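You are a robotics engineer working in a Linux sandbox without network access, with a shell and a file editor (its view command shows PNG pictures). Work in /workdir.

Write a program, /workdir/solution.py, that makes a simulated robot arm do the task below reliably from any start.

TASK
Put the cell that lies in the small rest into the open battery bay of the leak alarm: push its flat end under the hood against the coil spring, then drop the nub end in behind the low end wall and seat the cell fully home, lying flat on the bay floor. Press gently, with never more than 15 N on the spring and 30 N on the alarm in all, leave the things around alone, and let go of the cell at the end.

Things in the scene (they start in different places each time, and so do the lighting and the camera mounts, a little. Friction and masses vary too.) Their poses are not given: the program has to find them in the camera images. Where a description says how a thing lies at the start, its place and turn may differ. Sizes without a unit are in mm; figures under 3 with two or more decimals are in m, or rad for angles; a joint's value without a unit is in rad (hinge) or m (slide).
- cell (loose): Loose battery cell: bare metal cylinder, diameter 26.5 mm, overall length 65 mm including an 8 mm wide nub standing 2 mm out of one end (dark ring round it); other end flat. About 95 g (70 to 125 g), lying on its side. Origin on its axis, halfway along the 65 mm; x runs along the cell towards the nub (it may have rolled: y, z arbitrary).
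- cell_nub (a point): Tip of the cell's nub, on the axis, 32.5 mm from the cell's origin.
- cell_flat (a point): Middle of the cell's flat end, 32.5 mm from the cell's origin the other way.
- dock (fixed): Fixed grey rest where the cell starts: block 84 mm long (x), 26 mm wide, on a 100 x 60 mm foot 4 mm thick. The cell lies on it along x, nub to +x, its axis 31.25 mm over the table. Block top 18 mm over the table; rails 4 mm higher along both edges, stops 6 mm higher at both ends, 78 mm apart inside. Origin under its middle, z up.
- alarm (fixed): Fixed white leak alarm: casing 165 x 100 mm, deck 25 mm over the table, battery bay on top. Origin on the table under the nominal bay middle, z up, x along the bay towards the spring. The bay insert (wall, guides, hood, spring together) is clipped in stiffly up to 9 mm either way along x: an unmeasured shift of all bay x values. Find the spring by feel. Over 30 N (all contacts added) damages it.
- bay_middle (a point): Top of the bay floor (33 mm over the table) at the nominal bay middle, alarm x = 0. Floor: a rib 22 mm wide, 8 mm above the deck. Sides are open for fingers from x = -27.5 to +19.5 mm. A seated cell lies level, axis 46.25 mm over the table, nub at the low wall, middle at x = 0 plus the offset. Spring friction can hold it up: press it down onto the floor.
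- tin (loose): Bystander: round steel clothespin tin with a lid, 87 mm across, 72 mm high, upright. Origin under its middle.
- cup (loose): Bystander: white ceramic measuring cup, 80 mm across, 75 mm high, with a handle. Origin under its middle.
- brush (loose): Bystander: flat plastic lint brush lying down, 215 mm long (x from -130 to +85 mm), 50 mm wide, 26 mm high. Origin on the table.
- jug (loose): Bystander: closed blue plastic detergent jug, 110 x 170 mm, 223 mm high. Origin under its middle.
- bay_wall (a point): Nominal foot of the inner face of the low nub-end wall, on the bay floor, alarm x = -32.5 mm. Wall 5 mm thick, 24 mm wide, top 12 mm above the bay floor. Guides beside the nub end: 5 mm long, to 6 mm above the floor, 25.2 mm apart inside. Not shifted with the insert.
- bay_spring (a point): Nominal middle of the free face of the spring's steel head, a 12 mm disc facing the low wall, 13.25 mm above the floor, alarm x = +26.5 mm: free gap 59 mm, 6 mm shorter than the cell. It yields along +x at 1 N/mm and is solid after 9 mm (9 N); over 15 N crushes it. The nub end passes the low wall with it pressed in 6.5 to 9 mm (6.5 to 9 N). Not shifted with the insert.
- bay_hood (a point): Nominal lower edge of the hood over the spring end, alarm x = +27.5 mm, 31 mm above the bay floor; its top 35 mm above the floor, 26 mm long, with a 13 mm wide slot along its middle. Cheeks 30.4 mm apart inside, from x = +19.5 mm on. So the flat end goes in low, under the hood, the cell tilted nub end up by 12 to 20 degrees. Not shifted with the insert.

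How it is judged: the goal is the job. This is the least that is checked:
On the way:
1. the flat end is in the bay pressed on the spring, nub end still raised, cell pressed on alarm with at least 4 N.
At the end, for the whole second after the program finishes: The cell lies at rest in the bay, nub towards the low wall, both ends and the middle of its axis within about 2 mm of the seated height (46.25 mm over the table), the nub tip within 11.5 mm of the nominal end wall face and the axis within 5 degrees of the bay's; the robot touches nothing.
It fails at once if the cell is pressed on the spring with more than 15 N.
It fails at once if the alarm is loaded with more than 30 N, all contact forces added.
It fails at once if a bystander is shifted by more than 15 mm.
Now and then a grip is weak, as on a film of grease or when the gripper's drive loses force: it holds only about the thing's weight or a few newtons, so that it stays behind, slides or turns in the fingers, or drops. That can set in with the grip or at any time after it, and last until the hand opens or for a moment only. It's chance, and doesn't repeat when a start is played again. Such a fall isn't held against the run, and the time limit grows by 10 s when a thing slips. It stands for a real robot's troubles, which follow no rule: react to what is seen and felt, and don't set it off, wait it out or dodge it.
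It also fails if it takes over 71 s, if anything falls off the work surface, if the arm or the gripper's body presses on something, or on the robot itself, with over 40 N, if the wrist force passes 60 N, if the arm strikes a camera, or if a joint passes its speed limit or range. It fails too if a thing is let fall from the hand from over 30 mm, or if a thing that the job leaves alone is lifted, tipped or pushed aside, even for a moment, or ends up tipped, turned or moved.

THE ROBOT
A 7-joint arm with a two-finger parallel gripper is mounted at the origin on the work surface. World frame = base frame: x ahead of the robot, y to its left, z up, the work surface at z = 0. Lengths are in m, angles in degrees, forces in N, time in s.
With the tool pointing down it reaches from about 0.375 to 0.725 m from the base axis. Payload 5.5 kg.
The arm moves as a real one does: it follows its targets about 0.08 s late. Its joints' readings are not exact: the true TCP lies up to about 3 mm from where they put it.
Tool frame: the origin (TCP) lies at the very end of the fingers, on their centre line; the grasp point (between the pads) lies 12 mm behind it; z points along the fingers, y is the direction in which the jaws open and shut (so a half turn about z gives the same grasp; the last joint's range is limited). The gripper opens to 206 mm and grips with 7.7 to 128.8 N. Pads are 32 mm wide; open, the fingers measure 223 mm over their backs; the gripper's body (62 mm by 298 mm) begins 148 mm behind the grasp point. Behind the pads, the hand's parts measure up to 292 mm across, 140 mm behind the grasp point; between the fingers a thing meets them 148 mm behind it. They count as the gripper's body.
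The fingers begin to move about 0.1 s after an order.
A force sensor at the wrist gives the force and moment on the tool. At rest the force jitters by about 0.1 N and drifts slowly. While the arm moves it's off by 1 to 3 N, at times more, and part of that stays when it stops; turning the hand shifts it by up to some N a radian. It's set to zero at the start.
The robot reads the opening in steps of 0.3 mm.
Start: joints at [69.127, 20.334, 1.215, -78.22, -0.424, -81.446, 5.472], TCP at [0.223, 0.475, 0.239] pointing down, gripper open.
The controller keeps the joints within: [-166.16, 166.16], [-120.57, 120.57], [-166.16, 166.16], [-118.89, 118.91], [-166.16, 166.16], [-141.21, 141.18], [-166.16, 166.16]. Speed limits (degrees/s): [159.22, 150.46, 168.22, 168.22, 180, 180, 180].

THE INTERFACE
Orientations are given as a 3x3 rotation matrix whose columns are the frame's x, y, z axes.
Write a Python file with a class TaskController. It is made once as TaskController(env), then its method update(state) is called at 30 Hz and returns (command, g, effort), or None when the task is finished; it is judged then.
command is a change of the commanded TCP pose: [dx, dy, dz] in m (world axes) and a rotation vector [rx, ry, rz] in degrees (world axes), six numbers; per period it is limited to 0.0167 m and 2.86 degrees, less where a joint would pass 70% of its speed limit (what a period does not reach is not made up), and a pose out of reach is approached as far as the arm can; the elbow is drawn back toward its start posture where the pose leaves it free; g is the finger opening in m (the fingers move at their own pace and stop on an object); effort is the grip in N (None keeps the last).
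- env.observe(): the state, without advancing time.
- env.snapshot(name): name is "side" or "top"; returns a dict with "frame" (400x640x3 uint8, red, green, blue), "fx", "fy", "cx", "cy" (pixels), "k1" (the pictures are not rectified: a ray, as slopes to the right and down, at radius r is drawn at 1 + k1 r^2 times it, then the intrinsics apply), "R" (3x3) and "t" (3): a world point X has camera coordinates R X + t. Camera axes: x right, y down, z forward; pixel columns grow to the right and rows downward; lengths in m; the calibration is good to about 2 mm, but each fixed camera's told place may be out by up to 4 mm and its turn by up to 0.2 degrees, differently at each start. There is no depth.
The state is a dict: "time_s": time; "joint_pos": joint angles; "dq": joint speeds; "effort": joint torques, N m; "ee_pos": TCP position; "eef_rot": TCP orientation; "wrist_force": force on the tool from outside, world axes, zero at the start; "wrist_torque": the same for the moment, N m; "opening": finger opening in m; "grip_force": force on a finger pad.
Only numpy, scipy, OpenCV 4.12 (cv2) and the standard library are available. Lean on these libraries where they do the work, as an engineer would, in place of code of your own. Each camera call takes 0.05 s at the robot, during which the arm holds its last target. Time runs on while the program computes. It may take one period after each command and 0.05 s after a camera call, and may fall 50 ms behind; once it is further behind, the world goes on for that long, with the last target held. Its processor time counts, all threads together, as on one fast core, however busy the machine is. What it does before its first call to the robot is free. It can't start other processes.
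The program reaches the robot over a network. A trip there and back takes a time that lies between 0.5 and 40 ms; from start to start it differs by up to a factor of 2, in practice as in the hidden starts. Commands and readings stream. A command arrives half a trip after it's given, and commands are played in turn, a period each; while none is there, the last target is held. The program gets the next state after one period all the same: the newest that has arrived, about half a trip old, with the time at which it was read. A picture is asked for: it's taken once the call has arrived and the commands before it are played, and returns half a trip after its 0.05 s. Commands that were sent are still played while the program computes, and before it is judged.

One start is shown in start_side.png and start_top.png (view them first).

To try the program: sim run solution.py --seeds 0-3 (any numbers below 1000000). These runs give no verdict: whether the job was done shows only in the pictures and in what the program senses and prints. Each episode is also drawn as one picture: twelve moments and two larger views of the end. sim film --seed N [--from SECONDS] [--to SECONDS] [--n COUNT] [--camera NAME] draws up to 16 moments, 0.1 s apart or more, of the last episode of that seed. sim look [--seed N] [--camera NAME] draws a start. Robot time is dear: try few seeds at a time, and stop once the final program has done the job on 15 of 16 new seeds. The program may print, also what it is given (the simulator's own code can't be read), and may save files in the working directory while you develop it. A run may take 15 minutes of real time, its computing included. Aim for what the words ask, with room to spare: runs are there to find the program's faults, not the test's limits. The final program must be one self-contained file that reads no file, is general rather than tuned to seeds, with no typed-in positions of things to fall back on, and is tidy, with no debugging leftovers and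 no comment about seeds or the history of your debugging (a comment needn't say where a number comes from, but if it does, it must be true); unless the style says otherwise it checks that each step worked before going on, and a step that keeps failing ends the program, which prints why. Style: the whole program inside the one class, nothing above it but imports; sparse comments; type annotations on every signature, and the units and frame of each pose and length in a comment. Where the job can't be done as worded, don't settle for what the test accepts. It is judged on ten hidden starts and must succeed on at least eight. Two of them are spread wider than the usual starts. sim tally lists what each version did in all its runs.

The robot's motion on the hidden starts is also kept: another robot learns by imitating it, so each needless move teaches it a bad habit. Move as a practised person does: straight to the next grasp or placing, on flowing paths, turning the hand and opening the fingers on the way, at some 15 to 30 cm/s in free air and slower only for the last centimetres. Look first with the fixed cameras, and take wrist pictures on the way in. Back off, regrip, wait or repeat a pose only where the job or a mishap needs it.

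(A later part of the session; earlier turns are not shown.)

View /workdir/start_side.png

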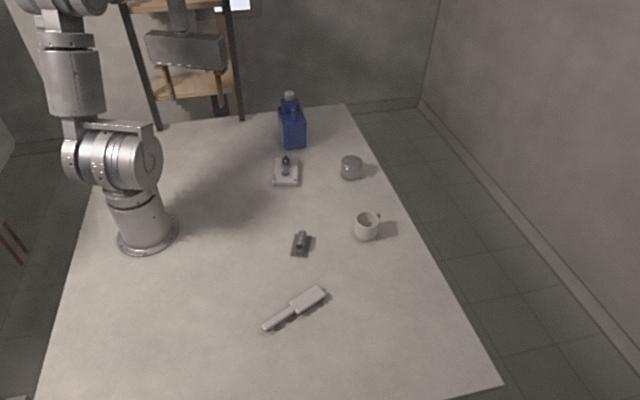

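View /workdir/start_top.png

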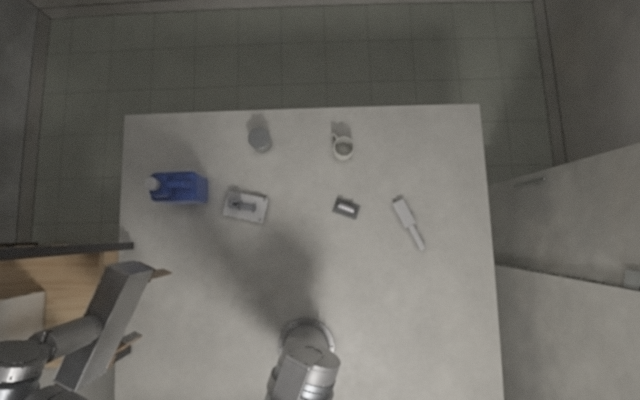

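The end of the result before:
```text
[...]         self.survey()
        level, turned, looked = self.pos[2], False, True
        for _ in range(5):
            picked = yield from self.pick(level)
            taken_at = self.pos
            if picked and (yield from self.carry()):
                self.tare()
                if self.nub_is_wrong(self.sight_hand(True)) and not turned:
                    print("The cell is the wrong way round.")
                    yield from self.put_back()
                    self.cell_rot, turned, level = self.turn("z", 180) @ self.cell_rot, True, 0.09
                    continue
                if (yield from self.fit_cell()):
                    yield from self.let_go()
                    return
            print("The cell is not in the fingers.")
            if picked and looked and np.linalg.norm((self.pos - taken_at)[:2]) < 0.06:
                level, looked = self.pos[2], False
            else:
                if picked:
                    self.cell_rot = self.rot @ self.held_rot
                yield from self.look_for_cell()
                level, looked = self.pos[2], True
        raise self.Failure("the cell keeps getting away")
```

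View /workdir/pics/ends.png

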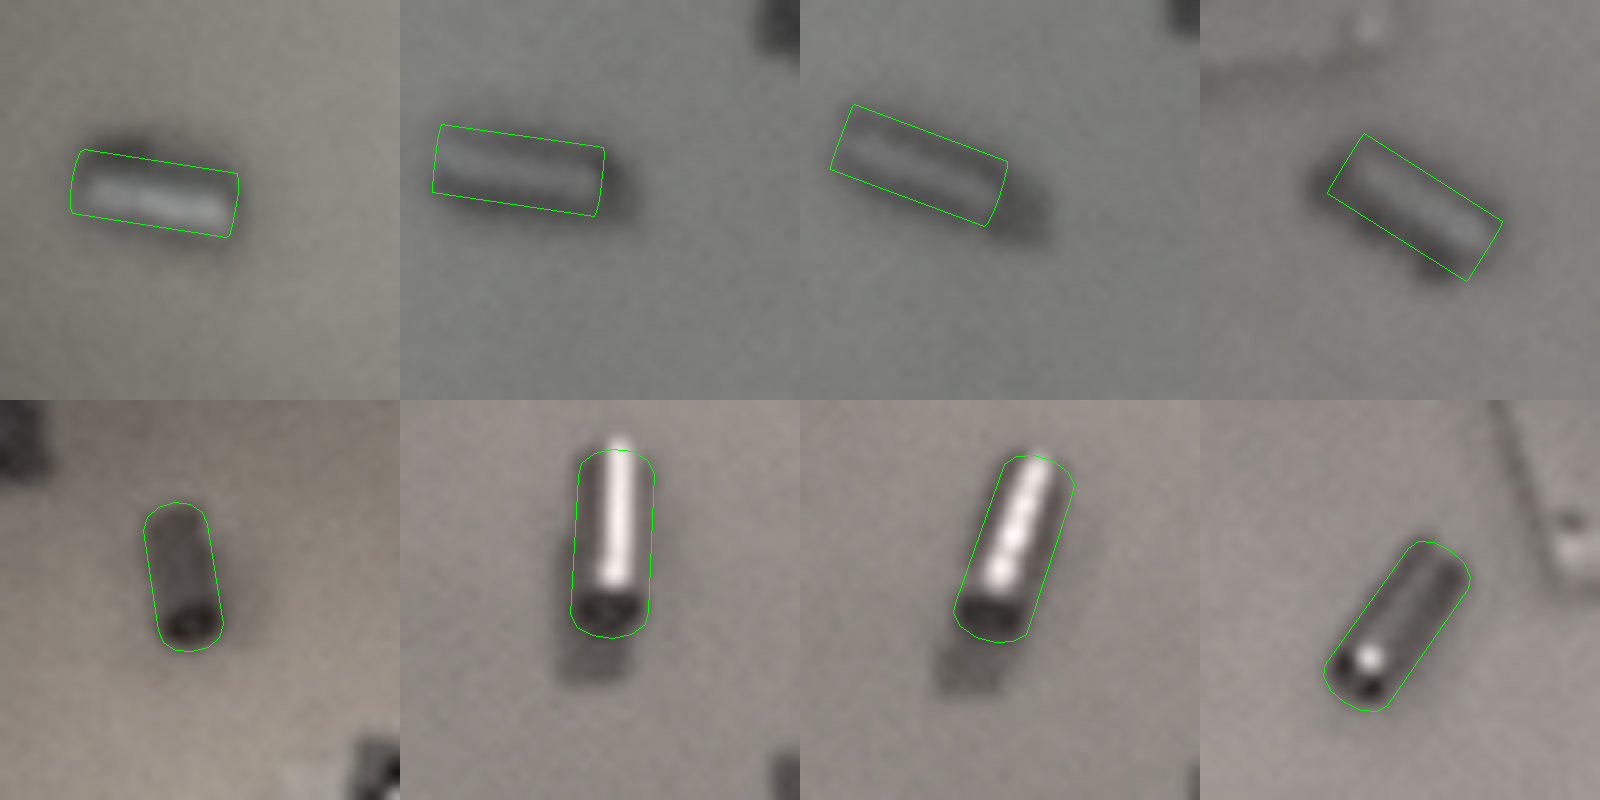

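```bash
cd /workdir; cat > dev/jug.py <<'E'
import sys; sys.path.insert(0,'/workdir')
from solution import *
import pickle,glob
T=TaskController(None); o=[]
for f in glob.glob('logs/r*.pkl'):
    d=pickle.load(open(f,'rb')); im=d['top']['frame'].astype(np.float32)
    m=np.uint8((im[...,2]>1.35*im[...,0])&(im[...,2]>50))
    a,g=T.plan_view(d['top'],m,0.0); b,_=T.plan_view(d['top'],m,0.14); pts=g[(a>0)&(b>0)&(g[...,1]>.1)]
    best=(9,)
    for l in d['log'][::3]:
        R,p=l['eef_rot'],l['ee_pos']; h=l['opening']/2+.012
        B=np.array([[x,y,-.16] for x in(-.031,.031) for y in np.linspace(-.149,.149,13)]+[[x,y,0] for x in(-.016,.016) for y in(-h,h)])@R.T+p; B=B[B[:,2]<.228]
        if len(B): best=min(best,(np.linalg.norm(B[:,None,:2]-pts[::5],axis=2).min().round(3),l['tag']))
    o.append((best,f[5:-4],pts.mean(0).round(2),len(pts),[np.linalg.norm(pts.mean(0)-d[k][:2]).round(2) for k in('cell','bay')]))
for x in sorted(o,key=lambda x:x[0])[:10]: print(x)
E
python3 dev/jug.py; sed -n 244,420p solution.py
```

```text
((np.float64(0.025), 'carry'), 'r656_659', array([0.69, 0.4 ]), 872, [np.float64(0.16), np.float64(0.57)])
((np.float64(0.044), 'level'), 'r565_408', array([0.62, 0.45]), 734, [np.float64(0.58), np.float64(0.27)])
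((np.float64(0.071), 'pick'), 'r554_638', array([0.6 , 0.44]), 884, [np.float64(0.18), np.float64(0.54)])
((np.float64(0.093), 'push'), 'r592_646', array([0.63, 0.46]), 660, [np.float64(0.63), np.float64(0.23)])
((np.float64(0.104), 'pick'), 'r558_582', array([0.62, 0.44]), 892, [np.float64(0.24), np.float64(0.71)])
((np.float64(0.111), 'lower'), 'r592_588', array([0.65, 0.42]), 868, [np.float64(0.61), np.float64(0.22)])
((np.float64(0.12), 'carry'), 'r623_541', array([0.61, 0.5 ]), 574, [np.float64(0.36), np.float64(0.63)])
((np.float64(0.132), 'lower'), 'r660_561', array([0.69, 0.4 ]), 803, [np.float64(0.5), np.float64(0.3)])
((np.float64(0.134), 'lower'), 'r451_557', array([0.57, 0.43]), 758, [np.float64(0.71), np.float64(0.24)])
((np.float64(0.136), 'pick'), 'r531_625', array([0.61, 0.46]), 870, [np.float64(0.27), np.float64(0.57)])
        plan = cv2.copyMakeBorder(band(np.log(plan.astype(np.float32) + 5)), *[28] * 4, cv2.BORDER_REPLICATE)
        across = np.mgrid[-28:29, -28:29].transpose(1, 2, 0) * 4.0
        yaws, scores = np.arange(0, 180, 10), []
        for yaw in yaws:
            x, y = (across @ self.turn("z", yaw)[:2, :2]).transpose(2, 0, 1)
            template = sum(tone * ((x > x0) & (x < x1) & (abs(y) < half)) for x0, x1, half, tone in pattern)
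            scores.append(cv2.matchTemplate(plan, band(np.float32(template)), cv2.TM_CCOEFF_NORMED))
        scores = np.array(scores)
        reach = np.linalg.norm(grid, axis=2)
        scores[:, (reach < 0.33) | (reach > 0.78)] = -1
        if taken is not None:
            scores[:, np.linalg.norm(grid - taken, axis=2) < 0.08] = -1
        k, i, j = np.unravel_index(scores.argmax(), scores.shape)
        if scores[k, i, j] < 0.45:
            raise self.Failure("the dock or the alarm is not to be seen")
        return grid[i, j], float(yaws[k])

    def align(self, camera: dict, parts: list, rot: np.ndarray, pos: np.ndarray) -> tuple[np.ndarray, float]:
        """World xy move (mm) from pos (m) that best lays a plain sketch of the parts on the picture, and the match."""
        def band(image: np.ndarray) -> np.ndarray:
            return cv2.resize(view.blur(image, 0.8) - view.blur(image, 5), None, fx=3, fy=3, interpolation=cv2.INTER_CUBIC)

        view = self.View(camera, parts, rot, pos, margin=10)
        tones = np.ones(256, np.float32)
        for part in parts:
            tones[view.first[part.name]:][:len(part.faces)] = self.TONES.get(part.name, 0.6)
        tones[view.first[parts[0].name]:view.top_of_first] *= 0.85
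        sketch = cv2.resize(tones[view.draw(parts, rot, pos, None)], view.size, interpolation=cv2.INTER_AREA)
        picture = np.minimum(view.image.max(2) / np.median(view.image.max(2)), 1.15)
        scores = cv2.matchTemplate(band(picture), band(sketch)[18:-18, 18:-18], cv2.TM_CCOEFF_NORMED)
        _, match, _, best = cv2.minMaxLoc(scores)
        uv = self.project(camera, pos + [[0, 0, 0], [0.001, 0, 0], [0, 0.001, 0]])
        return np.linalg.solve((uv[1:] - uv[0]).T, (np.array(best) - 18) / 3), match

    def locate(self, model: Callable, xy: np.ndarray, yaws: list, apart: np.ndarray | None) -> np.ndarray:
        """Fit a fixed thing near xy (m), from the best of the yaws (degrees), to both first pictures.

        Returns world xy (mm) by the top and by the side camera, yaw, the model's shift (mm) and the light."""
        def scene(values: np.ndarray, k: int) -> tuple:
            return (shaped(values[5]), self.turn("z", values[4]), np.r_[values[2 * k:2 * k + 2] / 1000, 0],
                    values[6:] if values[6:].any() else None)

        def shadow_misfit(light: np.ndarray) -> float:
            total = 0.0
            for k, view in enumerate(views):
                total += np.log(np.abs(view.explain(view.draw(*scene(np.r_[values[:6], light], k)))).mean())
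                total += 0.1 * (view.palette[0, 1].sum() > view.gain * view.backdrop[0, 0].sum())
            return total

        shaped = cache(model)
        steps, spread = np.array([1.6, 1.6, 1.5, 2.2, 1.5, 2, 0.08, 0.08]), np.array([20, 20, 20, 20, 20, 8, 0.5, 0.5])
        tries = []
        for yaw in yaws:
            values = np.r_[xy * 1000, xy * 1000, yaw, 0, 0, 0]
            move, top_match = self.align(self.top, *scene(values, 0)[:3])
            values[:2] += move
            values = self.refine([self.View(self.top, *scene(values, 0)[:3])], scene, values, steps, [[0, 1, 4, 5]], 3, spread)[0]
            values[2:4] = values[:2]
            move, side_match = self.align(self.side, *scene(values, 1)[:3])
            values[2:4] += move
            tries.append((top_match + side_match, values))
        values = tries[np.argmax([match for match, _ in tries])][1]
        if apart is not None:
            view = self.View(self.side, *scene(values, 1)[:3])
            tries = [self.refine([None, view], scene, guess, steps, [[], [2, 3]], 4, spread)
                     for guess in (values, np.r_[values[:2], values[:2] + apart, values[4:]])]
            values = tries[np.argmin([misfit for _, misfit in tries])][0]
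        views = [self.View(camera, *scene(values, k)[:3], margin=6) for k, camera in enumerate((self.top, self.side))]
        values[6:] = min((0.8 * self.turn("z", a)[:2, 0] for a in range(0, 360, 45)), key=shadow_misfit)
        return self.refine(views, scene, values, steps, [[0, 1, 4, 5, 6, 7], [2, 3, 4, 5, 6, 7]], 6, spread)[0]

    def survey(self) -> None:
        """Find the cell's middle and the bay floor's middle (world, m) as the side camera places them.

        Both frames have z up and x towards the flat end or the spring. Which end is flat is checked in the hand."""
        self.top, self.side = self.env.snapshot("top"), self.env.snapshot("side")
        dock_xy, dock_yaw = self.search(0.012, [(-50, 50, 30, -1), (-30, 30, 9, 0.6)], None)
        xy, yaw = self.search(0.033, [(-93, 93, 60, -0.5), (-83, 83, 50, 0.55), (-48, 48, 15, -1)], dock_xy)
        alarm = self.locate(self.alarm_parts, xy, [yaw, yaw - 180], None)
        dock = self.locate(self.dock_parts, dock_xy, [dock_yaw], alarm[2:4] - alarm[:2])
        self.cell_rot, self.bay_rot = self.turn("z", dock[4]), self.turn("z", alarm[4])
        self.cell_seen = (np.r_[dock[2:4], 31.25] + dock[5] * self.cell_rot[:, 0]) / 1000
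        self.bay_seen = (np.r_[alarm[2:4], 33] + alarm[5] * self.bay_rot[:, 0]) / 1000
        self.docked = self.cell_seen, self.cell_rot
        self.light = (alarm[6:] + dock[6:]) / 2
        self.apart = (dock[2:4] - dock[:2] + alarm[2:4] - alarm[:2]) / 2  # side less top camera, world xy, mm
        self.offset = np.r_[self.apart / 2000, 0]

    def sight_hand(self, holding: bool) -> dict:
        """Update offset (world, m): where the side camera sees the hand, less where the joints put it."""
        def scene(values: np.ndarray, _: int) -> tuple:
            return parts, rot, pos + np.r_[values / 1000, 0], None

        before, camera = self.state, self.env.snapshot("side")
        self.state = self.env.observe()
        rot, pos = self.state["eef_rot"], (before["ee_pos"] + self.state["ee_pos"]) / 2
        parts = self.hand_parts(self.state["opening"])
        if holding:
            parts.append(self.cell_part(1, self.held_pos * 1000, self.held_rot))
        view = self.View(camera, parts, rot, pos + self.offset, self.side["frame"], 5)
        upper = view.draw([self.box("body", 0, (-31, 31), (-160, 160), (-300, -192))], rot, pos + self.offset, None)
        keep = upper[::view.FINE, ::view.FINE].ravel()[view.used] == 0
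        view.used, view.weight = view.used[keep], view.weight[keep]
        values, misfit = self.refine([view], scene, self.offset[:2] * 1000, np.array([1.5, 2.0]), [[0, 1]], 7,
                                     np.full(2, 10.0))
        if misfit < 0.55:
            # The picture tells depth poorly, so along the line of sight this look is averaged with the one before.
            change, sight = np.r_[values / 1000, 0] - self.offset, (pos - view.eye) * [1, 1, 0]
            self.offset = self.offset + change - 0.5 * holding * sight * (change @ sight) / (sight @ sight)
        return camera

    def nub_is_wrong(self, camera: dict) -> bool:
        """Whether the held cell's raised end clearly shows plain metal instead of the dark ring."""
        pos, rot = self.state["ee_pos"] + self.offset, self.state["eef_rot"]
        axes = rot @ self.held_rot
        end = pos + rot @ self.held_pos - 0.031 * axes[:, 0]
        sight = -camera["R"].T @ camera["t"] - end
        if -axes[:, 0] @ sight < 0.6 * np.linalg.norm(sight):
            return False
        grid = np.mgrid[-30:31, -20:21].transpose(1, 2, 0) / 1000  # m, up and across the end face
        uv = self.project(camera, end + grid @ axes[:, [2, 1]].T).astype(np.float32)
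        face = cv2.remap(camera["frame"].mean(2).astype(np.float32), uv, None, cv2.INTER_CUBIC)
        radius = np.hypot(*np.mgrid[-15:16, -15:16])
        ring = cv2.GaussianBlur(np.float32((radius < 4) | (radius > 11)), (0, 0), 2.8)
        match = cv2.matchTemplate(face, ring, cv2.TM_CCOEFF_NORMED)
        middle = face[15:46, 5:36][radius < 8]
        return bool(match.max() < 0.5 and match[11:20].max() < 0.4 and middle.std() < 0.05 * middle.mean())

    def changed_spot(self, cameras: list) -> np.ndarray | None:
        """World xy (m) where both pictures differ most from the first ones, apart from the dock."""
        score = 1.0
        for now, first in zip(cameras, (self.top, self.side)):
            change = np.log((now["frame"].mean(2) + 10) / (first["frame"].mean(2) + 10)).astype(np.float32)
            change = np.abs(cv2.GaussianBlur(change, (0, 0), 1) - cv2.GaussianBlur(change, (0, 0), 8))
            plan, grid = self.plan_view(now, change, 0.022)
            score = score * np.sqrt(cv2.GaussianBlur(plan, (0, 0), 4))
        reach = np.linalg.norm(grid, axis=2)
        score[(reach < 0.3) | (np.linalg.norm(grid - self.first_pos[:2], axis=2) < 0.2)] = 0
        peaks = score * (score == cv2.dilate(score, np.ones((9, 9))))
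        peaks[np.linalg.norm(grid - self.docked[0][:2], axis=2) < 0.028] = 0
        return grid[np.unravel_index(peaks.argmax(), peaks.shape)] if peaks.max() > 0.025 else None

    def fit_loose_cell(self, cameras: list, xy: np.ndarray) -> None:
        """Set the cell's frame from a fit near xy (world, m), keeping the flat end on the side where it last was."""
        def scene(values: np.ndarray, k: int) -> tuple:
            place = values[:2] - (self.apart + values[3:]) * (k == 0)
            return parts, self.turn("z", values[2]), np.r_[place / 1000, ground], self.light

        def misfit(values: np.ndarray) -> float:
            for view in views:
                view.weight[:] = 1
            return sum(np.log((view.explain(view.draw(*scene(values, k))) ** 2).mean()) for k, view in enumerate(views))

        x, y = 1000 * np.abs((xy - self.bay_seen[:2]) @ self.bay_rot[:2, :2])
        ground = 0.033 if x < 40 and y < 12 else 0.025 if x < 85 and y < 50 else 0.0
        parts = [self.cell_part(0, np.array([0, 0, 13.25]), np.eye(3))]
        room = parts + [self.box("cell", 0, (-45, 45), (-45, 45), (0, 26))]
        views = [self.View(camera, room, np.eye(3), np.r_[xy, ground], first["frame"], 5)
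                 for camera, first in zip(cameras, (self.top, self.side))]
        guesses = [np.r_[1000 * xy + self.turn("z", yaw)[:2, :2] @ [along, across], yaw, 0, 0]
                   for yaw in range(0, 180, 18) for along in range(-27, 28, 9) for across in (-6, 0, 6)]
        steps, spread = np.array([2, 2.5, 4, 1.5, 1.5]), np.array([15, 15, 40, 1.5, 1.5])
        values = min((self.refine(views, scene, guess, steps, [[0, 1, 2, 3, 4], [0, 1, 2]], 6, spread)[0]
                      for guess in sorted(guesses, key=misfit)[:4]), key=misfit)
        self.cell_seen = np.r_[values[:2] / 1000, ground + 0.01325]
        self.keep_heading(self.turn("z", values[2]))

    def keep_heading(self, rot: np.ndarray) -> None:
        self.cell_rot = rot if rot[:, 0] @ self.cell_rot[:, 0] > 0 else self.turn("z", 180) @ rot

    # Motion. self.pos (m) and self.rot are the TCP pose wanted, in the world; every yield is one period.

    def update(self, state: dict) -> tuple[np.ndarray, float, float] | None:
        self.state = state
        self.forces.append(np.r_[state["wrist_force"], state["wrist_torque"]])
        try:
            next(self.job)
```

```bash
cd /workdir; export OMP_NUM_THREADS=1 OPENBLAS_NUM_THREADS=1; PYTHONPATH=dev python3 - <<'E'
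from ed import *
rep('''class TaskController:
    PERIOD''','''class TaskController:
    """Takes the cell from its rest and fits it into the alarm's bay.

    The world frame is the robot's base frame. Dock, alarm and hand are found by fitting drawn models to the pictures;
    the hand's fit cancels the side camera's error. The spring and the floor are found by feel."""

    PERIOD''')
rep("(13, 10, 16, 7, 4, 19, 1)","(13, 10, 16, 7, 19, 4, 22, 1, 25)")
rep('''    TONES = {"casing": 1.03, "grille": 0.9, "screw1": 0.95, "screw-1": 0.95, "cell": 0.7, "hood": 0.7, "floor": 0.7}
''','''    TONES = {"casing": 1.03, "grille": 0.9, "screw1": 0.95, "screw-1": 0.95,
             "cell": 0.7, "hood": 0.7, "floor": 0.7}  # rough brightness, as a share of the table's
''')
rep('''    class Failure(Exception):
        pass
''','''    class Failure(Exception):
        """Ends the program, with the reason."""
''')
rep('''        self.trim = np.zeros(6)
        self.opening, self.effort, self.eased = 0.206, self.GRIP, self.SOFT  # m, N, N

''','''        self.trim = np.zeros(6)  # steering correction, world: m, rad
        self.opening = 0.206  # m
        self.effort, self.eased = self.GRIP, self.SOFT  # N: the grip now, and while seating
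        self.rate = 0.0  # degrees per period by which the nub end swings down

    # Seeing.

''')
rep('''        self.offset = np.r_[self.apart / 2000, 0]
''','''        self.offset = np.r_[self.apart / 2000, 0]
        red, _, blue = cv2.split(np.float32(self.top["frame"]))
        (foot, grid), (shoulder, _) = (self.plan_view(self.top, np.uint8(blue > 1.35 * red + 5), z) for z in (0, 0.14))
        self.jug = grid[(foot & shoulder) > 0][::4]  # world xy (m) of points in the blue jug's footprint
''')
cut("    def choose_grip","    def pick(",'''    def choose_grip(self) -> None:
        """Pick the hand's half turn and lean that keep the joints in range, and the hand's body off the tall jug."""
        def wrist_turn(facing: float) -> float:
            angles = np.array([self.wrist_angle(self.pos, self.rot[:, 0]),
                               self.wrist_angle(self.cell_seen, facing * self.cell_rot[:, 0]),
                               self.wrist_angle(self.bay_seen, facing * self.bay_rot[:, 0])])
            return np.abs(np.diff(angles)).sum() + 100 * max(0.0, np.abs(angles[1:]).max() - np.radians(150))

        def shortfall(lean: float) -> float:
            self.lean = lean
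            self.plan_grip(depth)
            cells = [(self.cell_seen + [0, 0, up], self.cell_rot) for up in (0, 0.045)]
            cells += [self.cell_in_bay(place) for place in (self.HOVER, (15, 0, 4, 21), (34, 0, 0, 0))]
            hands = [self.hand_for(*cell) for cell in cells]
            # Shoulder to wrist (m), by a rough model of the arm fitted to its joint readings.
            spans = np.array([np.linalg.norm(pos - 0.477 * rot[:, 2] - [0, 0, 0.302]) for pos, rot in hands])
            low = np.vstack([underside @ rot.T + pos for pos, rot in hands])
            clearance = cdist(low[low[:, 2] < 0.23, :2], self.jug).min(initial=1.0)
            return max(0.0, 0.468 - spans.min(), spans.max() - 0.81, 2 * (0.02 - clearance))

        underside = np.array([[x, y, -0.16] for x in (-0.031, 0.031) for y in np.linspace(-0.149, 0.149, 21)])  # tool, m
        depth = min(0.009, self.cell_seen[2] - 0.0075)
        self.facing = min((1.0, -1.0), key=wrist_turn)
        self.lean = min(self.LEANS, key=shortfall)
        self.plan_grip(depth)

''')
rep("from scipy.spatial.transform","from scipy.spatial.distance import cdist\nfrom scipy.spatial.transform")
rep("def cell_in_bay(self, place: np.ndarray)","def cell_in_bay(self, place: np.ndarray | tuple)")
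rep('''            if outcome == "lost" and self.place[2] > 20:
                return False
''','')
rep("[x if x > 27 else 27,","[max(x, 27),")
rep("for self.place in BPoly.from_derivatives([0, 1.1], ends)(np.linspace(self.PERIOD, 1.1, 33)):\n","for place in BPoly.from_derivatives([0, 1.1], ends)(np.linspace(self.PERIOD, 1.1, 33)):\n            self.place = place\n")
rep("place[2] -= -0.1 if down > 6 else 0.13 if stuck else 0.07","place[2] += 0.1 if down > 6 else -0.13 if stuck else -0.07")
rep('''                if gap < 4 and push > 4.8:
''','''                if gap < 4 and push > 4.8:
                    print(f"Seated: spring at {push:.1f} N, floor felt {gap:+.1f} mm from the expected height.")
''')
rep('''            self.rate = np.clip(0.1 * (place[3] - (2 if wedged else 11)), 0, min(self.rate + 0.012, 0.05 if wedged else 0.125))
''','''            least_tilt, top_rate = (2, 0.05) if wedged else (11, 0.125)
            self.rate = np.clip(0.1 * (place[3] - least_tilt), 0, min(self.rate + 0.012, top_rate))
''')
rep('''            self.rate = min(self.rate + (0.004 if self.rate < 0.11 else 0.012), max(0.1, self.rate - 0.03) if wary else 0.33,
                            0.03 + np.sqrt(0.035 * place[3]))
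''','''            self.rate = min(self.rate + (0.004 if self.rate < 0.11 else 0.012),
                            max(0.1, self.rate - 0.03) if wary else 0.33, 0.03 + np.sqrt(0.035 * place[3]))
''')
rep('''            values = self.refine([self.View(self.top, *scene(values, 0)[:3])], scene, values, steps, [[0, 1, 4, 5]], 3, spread)[0]
''','''            view = self.View(self.top, *scene(values, 0)[:3])
            values = self.refine([view], scene, values, steps, [[0, 1, 4, 5]], 3, spread)[0]
''')
rep('''        """Fit a fixed thing near xy (m), from the best of the yaws (degrees), to both first pictures.

        Returns''','''        """Fit a fixed thing near xy (world, m), from the best of the yaws (degrees), to both first pictures.

        apart hints how far the cameras disagree (world xy, mm).
        Returns''')
rep('''            return cv2.resize(view.blur(image, 0.8) - view.blur(image, 5), None, fx=3, fy=3, interpolation=cv2.INTER_CUBIC)
''','''            detail = view.blur(image, 0.8) - view.blur(image, 5)
            return cv2.resize(detail, None, fx=3, fy=3, interpolation=cv2.INTER_CUBIC)
''')
rep('''                 insert("floor", 2, (-40, 48), (-11, 11), (25, 33)), insert("pit", 3, (15, 48), (-15, 15), (33, 33.2)),
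                 insert("wall", 4, (-37.5, -32.5), (-12, 12), (33, 45)), insert("back", 4, (48, 53.5), (-15, 15), (25, 68)),
                 insert("coil", 4, (28, 48), (-5.5, 5.5), (40.5, 52)), insert("head", 4, (26.5, 28), (-5.5, 5.5), (40.5, 52))]
''','''                 insert("floor", 2, (-40, 48), (-11, 11), (25, 33)),
                 insert("pit", 3, (15, 48), (-15, 15), (33, 33.2)),
                 insert("wall", 4, (-37.5, -32.5), (-12, 12), (33, 45)),
                 insert("back", 4, (48, 53.5), (-15, 15), (25, 68)),
                 insert("coil", 4, (28, 48), (-5.5, 5.5), (40.5, 52)),
                 insert("head", 4, (26.5, 28), (-5.5, 5.5), (40.5, 52))]
''')
rep('"""Alarm frame; shift (mm) moves the bay insert along x."""','"""Alarm frame, mm; shift moves the bay insert along x."""')
rep('"""Tool frame; opening in m."""','"""The hand as it looks in the pictures: tool frame, mm; opening in m."""')
rep('"""Dock frame turned so that x points to the cell\'s flat end; slide (mm) moves the cell along it."""','"""Dock frame (mm), turned so that x points to the cell\'s flat end; slide moves the cell along it."""')
rep('''"""Rough xy (m) and yaw (degrees) of a pattern of (x from, x to, half width in mm, tone) in the top picture."""''','''"""Rough world xy (m) and yaw (degrees) of a pattern at that height (m) in the top picture, away from taken.

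        The pattern lists rectangles: x from, x to, half width (all mm) and tone."""''')
rep('''    def put_back(self) -> Generator:
''','''    def put_back(self) -> Generator:
        """Lay the cell down where it was taken from."""
''')
rep('''        level, turned, looked = self.pos[2], False, True
''','''        level, turned, looked = self.pos[2], False, True  # level: height of the way to the cell (world, m)
''')
rep('''            if picked and looked and np.linalg.norm((self.pos - taken_at)[:2]) < 0.06:
''','''            if picked and looked and np.linalg.norm((self.pos - taken_at)[:2]) < 0.06:  # it stayed behind
''')
save()
E
awk 'length>120{print FILENAME": "FNR": "length}' solution.py; wc -l solution.py
cat > dev/chk.py <<'E'
import sys; sys.path.insert(0,'/workdir')
import pickle,glob,ast
src=open('solution.py').read()
for n in ast.walk(ast.parse(src)):
    if isinstance(n,ast.FunctionDef): assert n.returns and all(a.annotation or a.arg=='self' for a in n.args.args),n.name
exec(src.replace("        if scores[k, i, j] < 0.45:","        M.append((round(float(scores[k,i,j]),2),round(float(scores[:,np.linalg.norm(grid-grid[i,j],axis=2)>.07].max()),2)))\n        if scores[k, i, j] < 0.45:"))
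class Env:
    def snapshot(s,n): return d[n]
for f in glob.glob('logs/r*.pkl'):
    d=pickle.load(open(f,'rb')); M=[]; T=TaskController(Env()); T.state=d['log'][0]; T.halt(); T.survey(); T.choose_grip()
    print(f[5:-4],M,len(T.jug),T.lean,T.facing,np.round((T.bay_seen-d['bay'])*1e3,1)[:2])
T.jug=np.zeros((0,2)); T.choose_grip()
E
python3 dev/chk.py
```

```text
solution.py: 641: 121
solution.py: 827: 123
909 solution.py
r565_455 [(0.86, 0.53), (0.66, 0.47)] 126 13 1.0 [0. 0.]
r451_557 [(0.84, 0.49), (0.8, 0.43)] 155 13 -1.0 [0. 0.]
r637_502 [(0.83, 0.53), (0.81, 0.48)] 187 13 1.0 [0. 0.]
r473_405 [(0.89, 0.42), (0.74, 0.42)] 150 4 -1.0 [0. 0.]
r522_424 [(0.85, 0.46), (0.83, 0.44)] 218 13 1.0 [0. 0.]
r592_588 [(0.91, 0.54), (0.71, 0.42)] 206 13 1.0 [0. 0.]
r420_603 [(0.85, 0.4), (0.62, 0.51)] 173 13 -1.0 [0. 0.]
r571_600 [(0.9, 0.52), (0.71, 0.48)] 166 13 1.0 [0. 0.]
r505_566 [(0.94, 0.56), (0.76, 0.47)] 148 13 -1.0 [0. 0.]
r557_438 [(0.86, 0.48), (0.71, 0.43)] 129 13 -1.0 [0. 0.]
r623_541 [(0.82, 0.51), (0.76, 0.45)] 119 13 1.0 [0. 0.]
r472_588 [(0.79, 0.51), (0.69, 0.48)] 166 13 1.0 [0. 0.]
r565_408 [(0.84, 0.47), (0.79, 0.48)] 173 13 -1.0 [0. 0.]
r498_635 [(0.83, 0.49), (0.57, 0.46)] 164 13 1.0 [0. 0.]
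r465_465 [(0.92, 0.49), (0.84, 0.45)] 203 13 -1.0 [0. 0.]
r522_544 [(0.84, 0.52), (0.75, 0.46)] 126 13 1.0 [0. 0.]
r459_449 [(0.73, 0.58), (0.75, 0.46)] 142 7 1.0 [0. 0.]
r592_646 [(0.83, 0.39), (0.65, 0.51)] 162 13 -1.0 [0. 0.]
r481_608 [(0.77, 0.46), (0.69, 0.47)] 187 13 1.0 [0. 0.]
r507_456 [(0.79, 0.59), (0.73, 0.52)] 172 13 1.0 [0. 0.]
r554_638 [(0.77, 0.5), (0.71, 0.44)] 228 13 1.0 [0. 0.]
r517_593 [(0.93, 0.51), (0.59, 0.42)] 91 13 1.0 [0. 0.]
r562_424 [(0.9, 0.57), (0.74, 0.5)] 206 13 1.0 [0. 0.]
r526_599 [(0.92, 0.49), (0.72, 0.44)] 211 13 1.0 [0. 0.]
r484_689 [(0.77, 0.49), (0.56, 0.48)] 198 10 1.0 [0. 0.]
r558_582 [(0.91, 0.53), (0.69, 0.39)] 213 13 -1.0 [0. 0.]
r646_575 [(0.81, 0.52), (0.71, 0.42)] 220 13 -1.0 [0. 0.]
r660_561 [(0.9, 0.5), (0.81, 0.44)] 184 13 1.0 [0. 0.]
r531_625 [(0.85, 0.47), (0.69, 0.49)] 218 13 1.0 [0. 0.]
r656_659 [(0.86, 0.43), (0.71, 0.47)] 207 13 -1.0 [0. 0.]
```

```bash
cd /workdir; export OMP_NUM_THREADS=1 OPENBLAS_NUM_THREADS=1; PYTHONPATH=dev python3 - <<'E'
from ed import *
rep("taken: np.ndarray | None) -> tuple[np.ndarray, float]:","taken: np.ndarray | None, count: int) -> list:")
rep("Rough world xy (m) and yaw (degrees) of a pattern at that height (m) in the top picture, away from taken.","Likeliest world xy (m) and yaw (degrees) of a pattern at that height (m) in the top picture, apart from taken.")
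cut("        k, i, j = np.unravel_index(scores.argmax()","    def align(",'''        if scores.max() < 0.35:
            raise self.Failure("the dock or the alarm is not to be seen")
        found = []
        for _ in range(count):
            k, i, j = np.unravel_index(scores.argmax(), scores.shape)
            found.append((grid[i, j], float(yaws[k])))
            scores[:, np.linalg.norm(grid - grid[i, j], axis=2) < 0.06] = -1
        return found

''')
rep("model: Callable, xy: np.ndarray, yaws: list, apart","model: Callable, starts: list, apart")
rep("Fit a fixed thing near xy (world, m), from the best of the yaws (degrees), to both first pictures.","Fit a fixed thing to both first pictures, from the best of the starts: world xy (m) and yaw (degrees).")
rep('''        shaped = cache(model)
''','''        def likeness(start: tuple) -> float:
            pose = self.turn("z", start[1]), np.r_[start[0], 0]
            return sum(self.align(camera, shaped(0.0), *pose)[1] for camera in (self.top, self.side))

        shaped = cache(model)
''')
rep("        for yaw in yaws:\n            values = np.r_[xy","        for xy, yaw in sorted(starts, key=likeness)[-2:]:\n            values = np.r_[xy")
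cut("        dock_xy, dock_yaw =","        self.cell_rot, self.bay_rot =",'''        docks = self.search(0.012, [(-50, 50, 30, -1), (-30, 30, 9, 0.6)], None, 1)
        alarms = self.search(0.033, [(-93, 93, 60, -0.5), (-83, 83, 50, 0.55), (-48, 48, 15, -1)], docks[0][0], 4)
        alarm = self.locate(self.alarm_parts, [(xy, yaw - half) for xy, yaw in alarms for half in (0, 180)], None)
        dock = self.locate(self.dock_parts, docks, alarm[2:4] - alarm[:2])
''')
rep('''        """Leave the cell lying in the bay, open the fingers to width (m) and take it anew; returns whether that worked."""''','''        """Leave the cell lying in the bay, open to width (m) and take it anew; returns whether that worked."""''')
rep("        underside = np.array([[x, y, -0.16] for x in (-0.031, 0.031) for y in np.linspace(-0.149, 0.149, 21)])  # tool, m\n","        # The lower edges of the hand's body (tool frame, m).\n        underside = np.array([[x, y, -0.16] for x in (-0.031, 0.031) for y in np.linspace(-0.149, 0.149, 21)])\n")
rep("Likeliest world xy (m) and yaw (degrees) of a pattern at that height (m) in the top picture, apart from taken.","Likeliest world xy (m) and yaw (degrees) of a pattern at height (m) in the top picture, away from taken.")
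save()
E
cat > dev/chk.py <<'E'
import pickle,glob,ast,time
src=open('solution.py').read()
for n in ast.walk(ast.parse(src)):
    if isinstance(n,ast.FunctionDef): assert n.returns and all(a.annotation or a.arg=='self' for a in n.args.args),n.name
exec(src.replace("        tries = []\n        for xy","        M.append(np.round(sorted(map(likeness,starts))[::-1][:3],2))\n        tries = []\n        for xy"))
class Env:
    def snapshot(s,n): return d[n]
for f in glob.glob('logs/r*.pkl'):
    d=pickle.load(open(f,'rb')); M=[]; T=TaskController(Env()); T.state=d['log'][0]; T.halt(); t=time.time(); T.survey(); T.choose_grip()
    print(f[5:-4],M[0],np.round((T.bay_seen-d['bay'])*1e3,1)[:2],round(time.time()-t,2))
E
python3 dev/chk.py; awk 'length>120{print FNR": "length}' solution.py; grep -c "def " solution.py; grep "def " solution.py | awk '{print $2}' | cut -d'(' -f1 | sort | uniq -d
```

```text
r565_455 [1.5  1.24 0.91] [0. 0.] 1.28
r451_557 [1.65 1.3  1.11] [0. 0.] 1.21
r637_502 [1.57 1.06 0.7 ] [0. 0.] 1.38
r473_405 [1.62 1.23 1.1 ] [0. 0.] 1.14
r522_424 [1.58 1.21 1.03] [0. 0.] 1.27
r592_588 [1.37 1.05 0.89] [0. 0.] 1.3
r420_603 [1.29 1.   0.81] [0. 0.] 1.25
r571_600 [1.54 1.13 1.02] [0. 0.] 1.33
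r505_566 [1.58 1.24 1.12] [0. 0.] 1.25
r557_438 [1.64 1.19 1.1 ] [0. 0.] 1.27
r623_541 [1.46 1.18 1.11] [0. 0.] 1.31
r472_588 [1.41 1.07 0.73] [0. 0.] 1.26
r565_408 [1.5  1.05 0.78] [0. 0.] 1.33
r498_635 [1.4  0.98 0.78] [0. 0.] 1.31
r465_465 [1.53 1.17 1.04] [0. 0.] 1.36
r522_544 [1.37 1.06 0.98] [0. 0.] 1.33
r459_449 [1.47 1.01 0.82] [0. 0.] 1.4
r592_646 [1.33 1.07 0.85] [0. 0.] 1.32
r481_608 [1.55 1.21 0.8 ] [0. 0.] 1.24
r507_456 [1.55 1.13 1.08] [0. 0.] 1.26
r554_638 [1.39 1.09 0.83] [0. 0.] 1.33
r517_593 [1.42 1.09 0.74] [0. 0.] 1.39
r562_424 [1.4  1.1  0.87] [0. 0.] 1.3
r526_599 [1.57 1.21 1.11] [0. 0.] 1.33
r484_689 [1.44 1.04 0.87] [0. 0.] 1.26
r558_582 [1.37 1.09 0.87] [0. 0.] 1.35
r646_575 [1.33 1.09 0.8 ] [0. 0.] 1.29
r660_561 [1.58 1.22 0.74] [0. 0.] 1.18
r531_625 [1.36 0.9  0.74] [0. 0.] 1.38
r656_659 [1.59 1.17 1.09] [0. 0.] 1.31
73
__init__
band
scene
```

```bash
cd /workdir; export OMP_NUM_THREADS=1 OPENBLAS_NUM_THREADS=1; PYTHONPATH=dev python3 - <<'E'
from ed import *
cut("        tries = []\n        for xy","        if apart is not None",'''        xy, yaw = max(starts, key=likeness)
        values = np.r_[xy * 1000, xy * 1000, yaw, 0, 0, 0]
        values[:2] += self.align(self.top, *scene(values, 0)[:3])[0]
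        view = self.View(self.top, *scene(values, 0)[:3])
        values = self.refine([view], scene, values, steps, [[0, 1, 4, 5]], 3, spread)[0]
        values[2:4] = values[:2]
        values[2:4] += self.align(self.side, *scene(values, 1)[:3])[0]
''')
save()
E
sed -i 's/M\[0\],//' dev/chk.py; python3 dev/chk.py | awk '{print $2,$3}' | sort | uniq -c; sim run solution.py --seeds 100-107 | sed 's/(forces smoothed.*limit)//' | grep -v printed:
```

```text
     30 [0. 0.]
seed 100: ran (17.09 s, 0.7 s of it while the program computed)
  peaks : {'wrist_N': 12.69, 'joint_speed': 0.58}
    Seated: spring at 8.3 N, floor felt -0.5 mm from the expected height.
seed 101: ran (15.79 s, 0.68 s of it while the program computed)
  peaks : {'wrist_N': 9.44, 'joint_speed': 0.38}
    Seated: spring at 6.4 N, floor felt -1.3 mm from the expected height.
seed 102: ran (16.39 s, 0.63 s of it while the program computed)
  peaks : {'wrist_N': 10.43, 'joint_speed': 0.43}
    Seated: spring at 8.1 N, floor felt -0.4 mm from the expected height.
seed 103: ran (16.35 s, 0.79 s of it while the program computed)
  peaks : {'wrist_N': 13.28, 'joint_speed': 0.2}
    Seated: spring at 8.8 N, floor felt +0.4 mm from the expected height.
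seed 104: ran (16.2 s, 0.78 s of it while the program computed)
  peaks : {'wrist_N': 11.6, 'joint_speed': 0.51}
    Seated: spring at 7.6 N, floor felt -0.3 mm from the expected height.
seed 105: ran (16.26 s, 0.77 s of it while the program computed)
  peaks : {'wrist_N': 10.76, 'joint_speed': 0.37}
    Seated: spring at 8.8 N, floor felt -0.5 mm from the expected height.
seed 106: ran (16.23 s, 0.78 s of it while the program computed)
  peaks : {'wrist_N': 10.05, 'joint_speed': 0.24}
    Seated: spring at 7.1 N, floor felt -0.1 mm from the expected height.
seed 107: ran (16.9 s, 0.68 s of it while the program computed)
  peaks : {'wrist_N': 12.87, 'joint_speed': 0.42}
    Seated: spring at 7.5 N, floor felt -0.8 mm from the expected height.
seed 100 drawn, picture: /workdir/pics/film_63_100.png
seed 101 drawn, picture: /workdir/pics/film_63_101.png
seed 102 drawn, picture: /workdir/pics/film_63_102.png
seed 103 drawn, picture: /workdir/pics/film_63_103.png
seed 104 drawn, picture: /workdir/pics/film_63_104.png
seed 105 drawn, picture: /workdir/pics/film_63_105.png
seed 106 drawn, picture: /workdir/pics/film_63_106.png
seed 107 drawn, picture: /workdir/pics/film_63_107.png
8 run
```

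```bash
cd /workdir; sim run solution.py --seeds 108-115 | sed 's/(forces smoothed.*limit)//' | grep -v -E 'printed:|drawn'; sim tally | tail -3; python3 - <<'E'
import cv2,glob,numpy as np
r=[]
for s in range(100,116):
    im=cv2.imread(glob.glob(f'pics/film_*_{s}.png')[0])[675:,600:]
    c=cv2.resize(im[120:400,190:440],None,fx=2,fy=2,interpolation=cv2.INTER_CUBIC); cv2.putText(c,str(s),(5,20),0,.7,(0,255,255),2); r.append(c)
for k in(0,1): cv2.imwrite(f'pics/final{k}.png',np.vstack([np.hstack(r[i:i+4]) for i in(8*k,8*k+4)]))
E
```

View /workdir/pics/final0.png

View /workdir/pics/final1.png

```text
seed 108: ran (16.27 s, 0.69 s of it while the program computed)
  peaks : {'wrist_N': 13.68, 'joint_speed': 0.51}
    Seated: spring at 7.6 N, floor felt -0.1 mm from the expected height.
seed 109: ran (15.13 s, 0.64 s of it while the program computed)
  peaks : {'wrist_N': 12.6, 'joint_speed': 0.41}
    Seated: spring at 8.1 N, floor felt -0.1 mm from the expected height.
seed 110: ran (30.32 s, 0.78 s of it while the program computed)
  peaks : {'wrist_N': 8.14, 'joint_speed': 0.21}
    In the bay: slipped.
    In the bay: slipped.
    In the bay: slipped.
    In the bay: slipped.
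    In the bay: slipped.
    In the bay: slipped.
    In the bay: slipped.
    Stopped: the cell will not go into the bay.
seed 111: ran (16.88 s, 0.86 s of it while the program computed)
  peaks : {'wrist_N': 12.77, 'joint_speed': 0.46}
    Seated: spring at 6.8 N, floor felt -0.7 mm from the expected height.
seed 112: ran (17.13 s, 0.74 s of it while the program computed)
  peaks : {'wrist_N': 12.82, 'joint_speed': 0.41}
    Seated: spring at 6.3 N, floor felt -0.4 mm from the expected height.
seed 113: ran (15.51 s, 0.63 s of it while the program computed)
  peaks : {'wrist_N': 11.73, 'joint_speed': 0.29}
    Seated: spring at 8.2 N, floor felt -0.4 mm from the expected height.
seed 114: ran (16.33 s, 0.88 s of it while the program computed)
  peaks : {'wrist_N': 32.31, 'joint_speed': 0.21}
    Seated: spring at 8.9 N, floor felt +0.3 mm from the expected height.
seed 115: ran (15.19 s, 0.65 s of it while the program computed)
  peaks : {'wrist_N': 10.91, 'joint_speed': 0.3}
    Seated: spring at 8.9 N, floor felt -0.5 mm from the expected height.
8 run
version 13, dev/t_firm.py: 1 runs, on seeds 25; peak wrist force 10 N, highest fall 0 mm, largest shift of a thing to be left alone 0 mm
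version 14, dev/t_rev.py: 1 runs, on seeds 13; peak wrist force 20 N, highest fall 0 mm, largest shift of a thing to be left alone 0 mm
version 15, solution.py as it stands: 16 runs, on seeds 100-115; peak wrist force 32 N, highest fall 0 mm, largest shift of a thing to be left alone 0 mm
```

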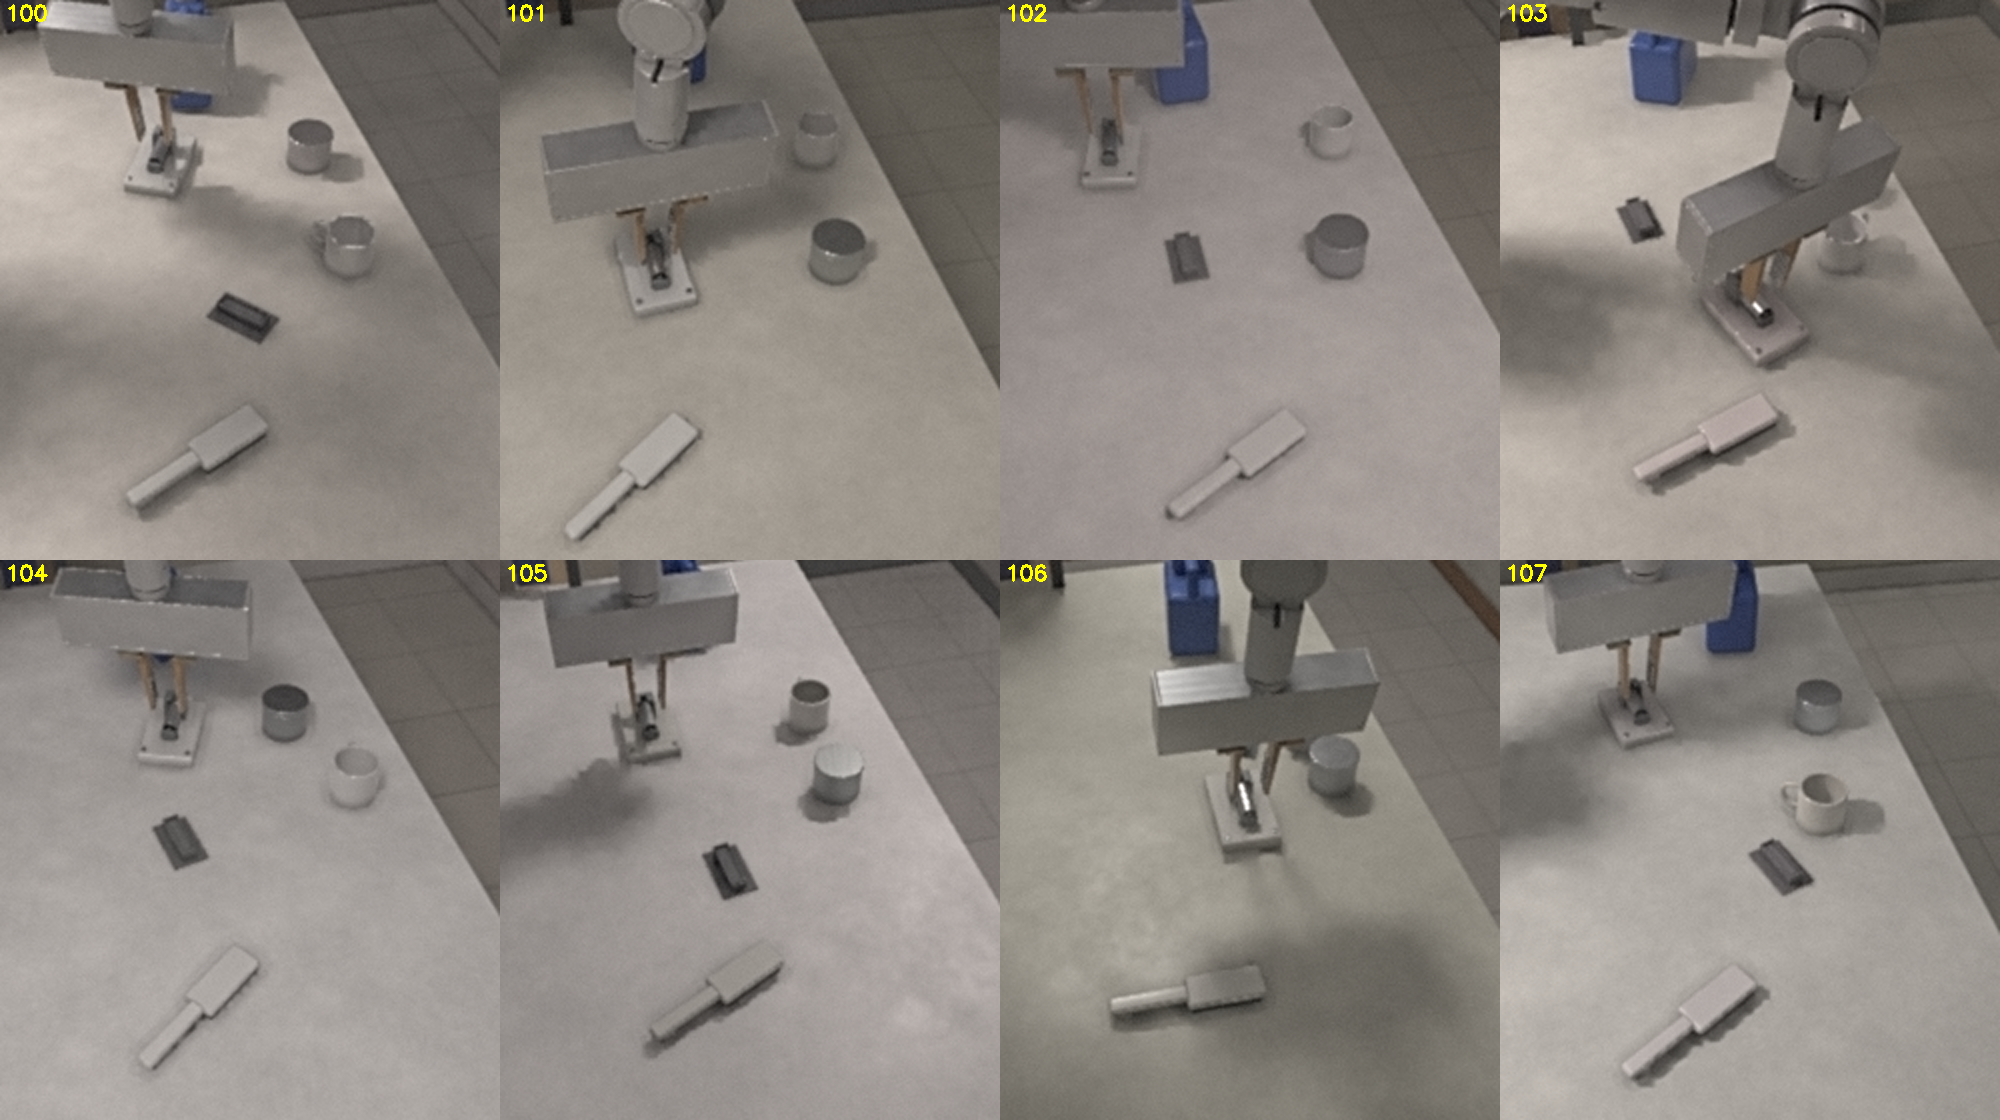

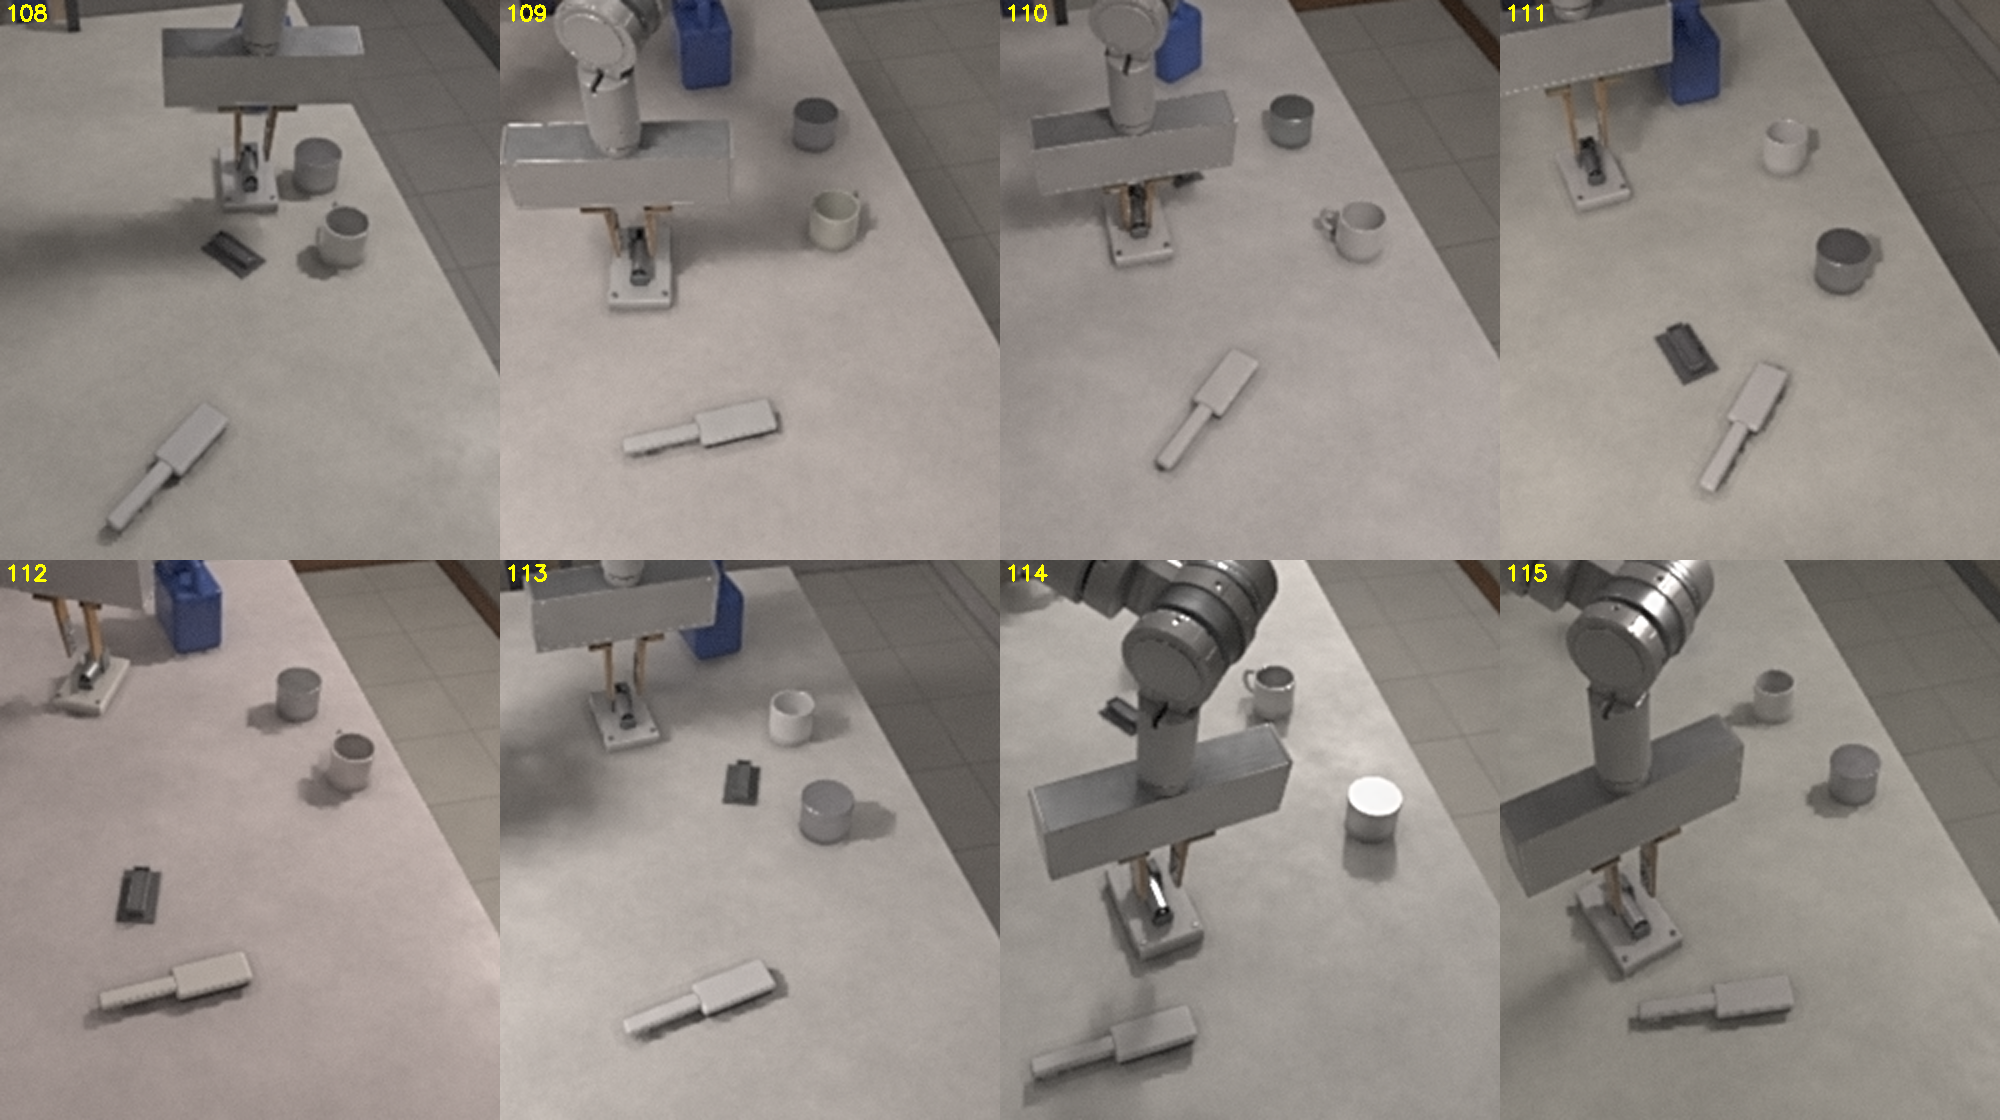

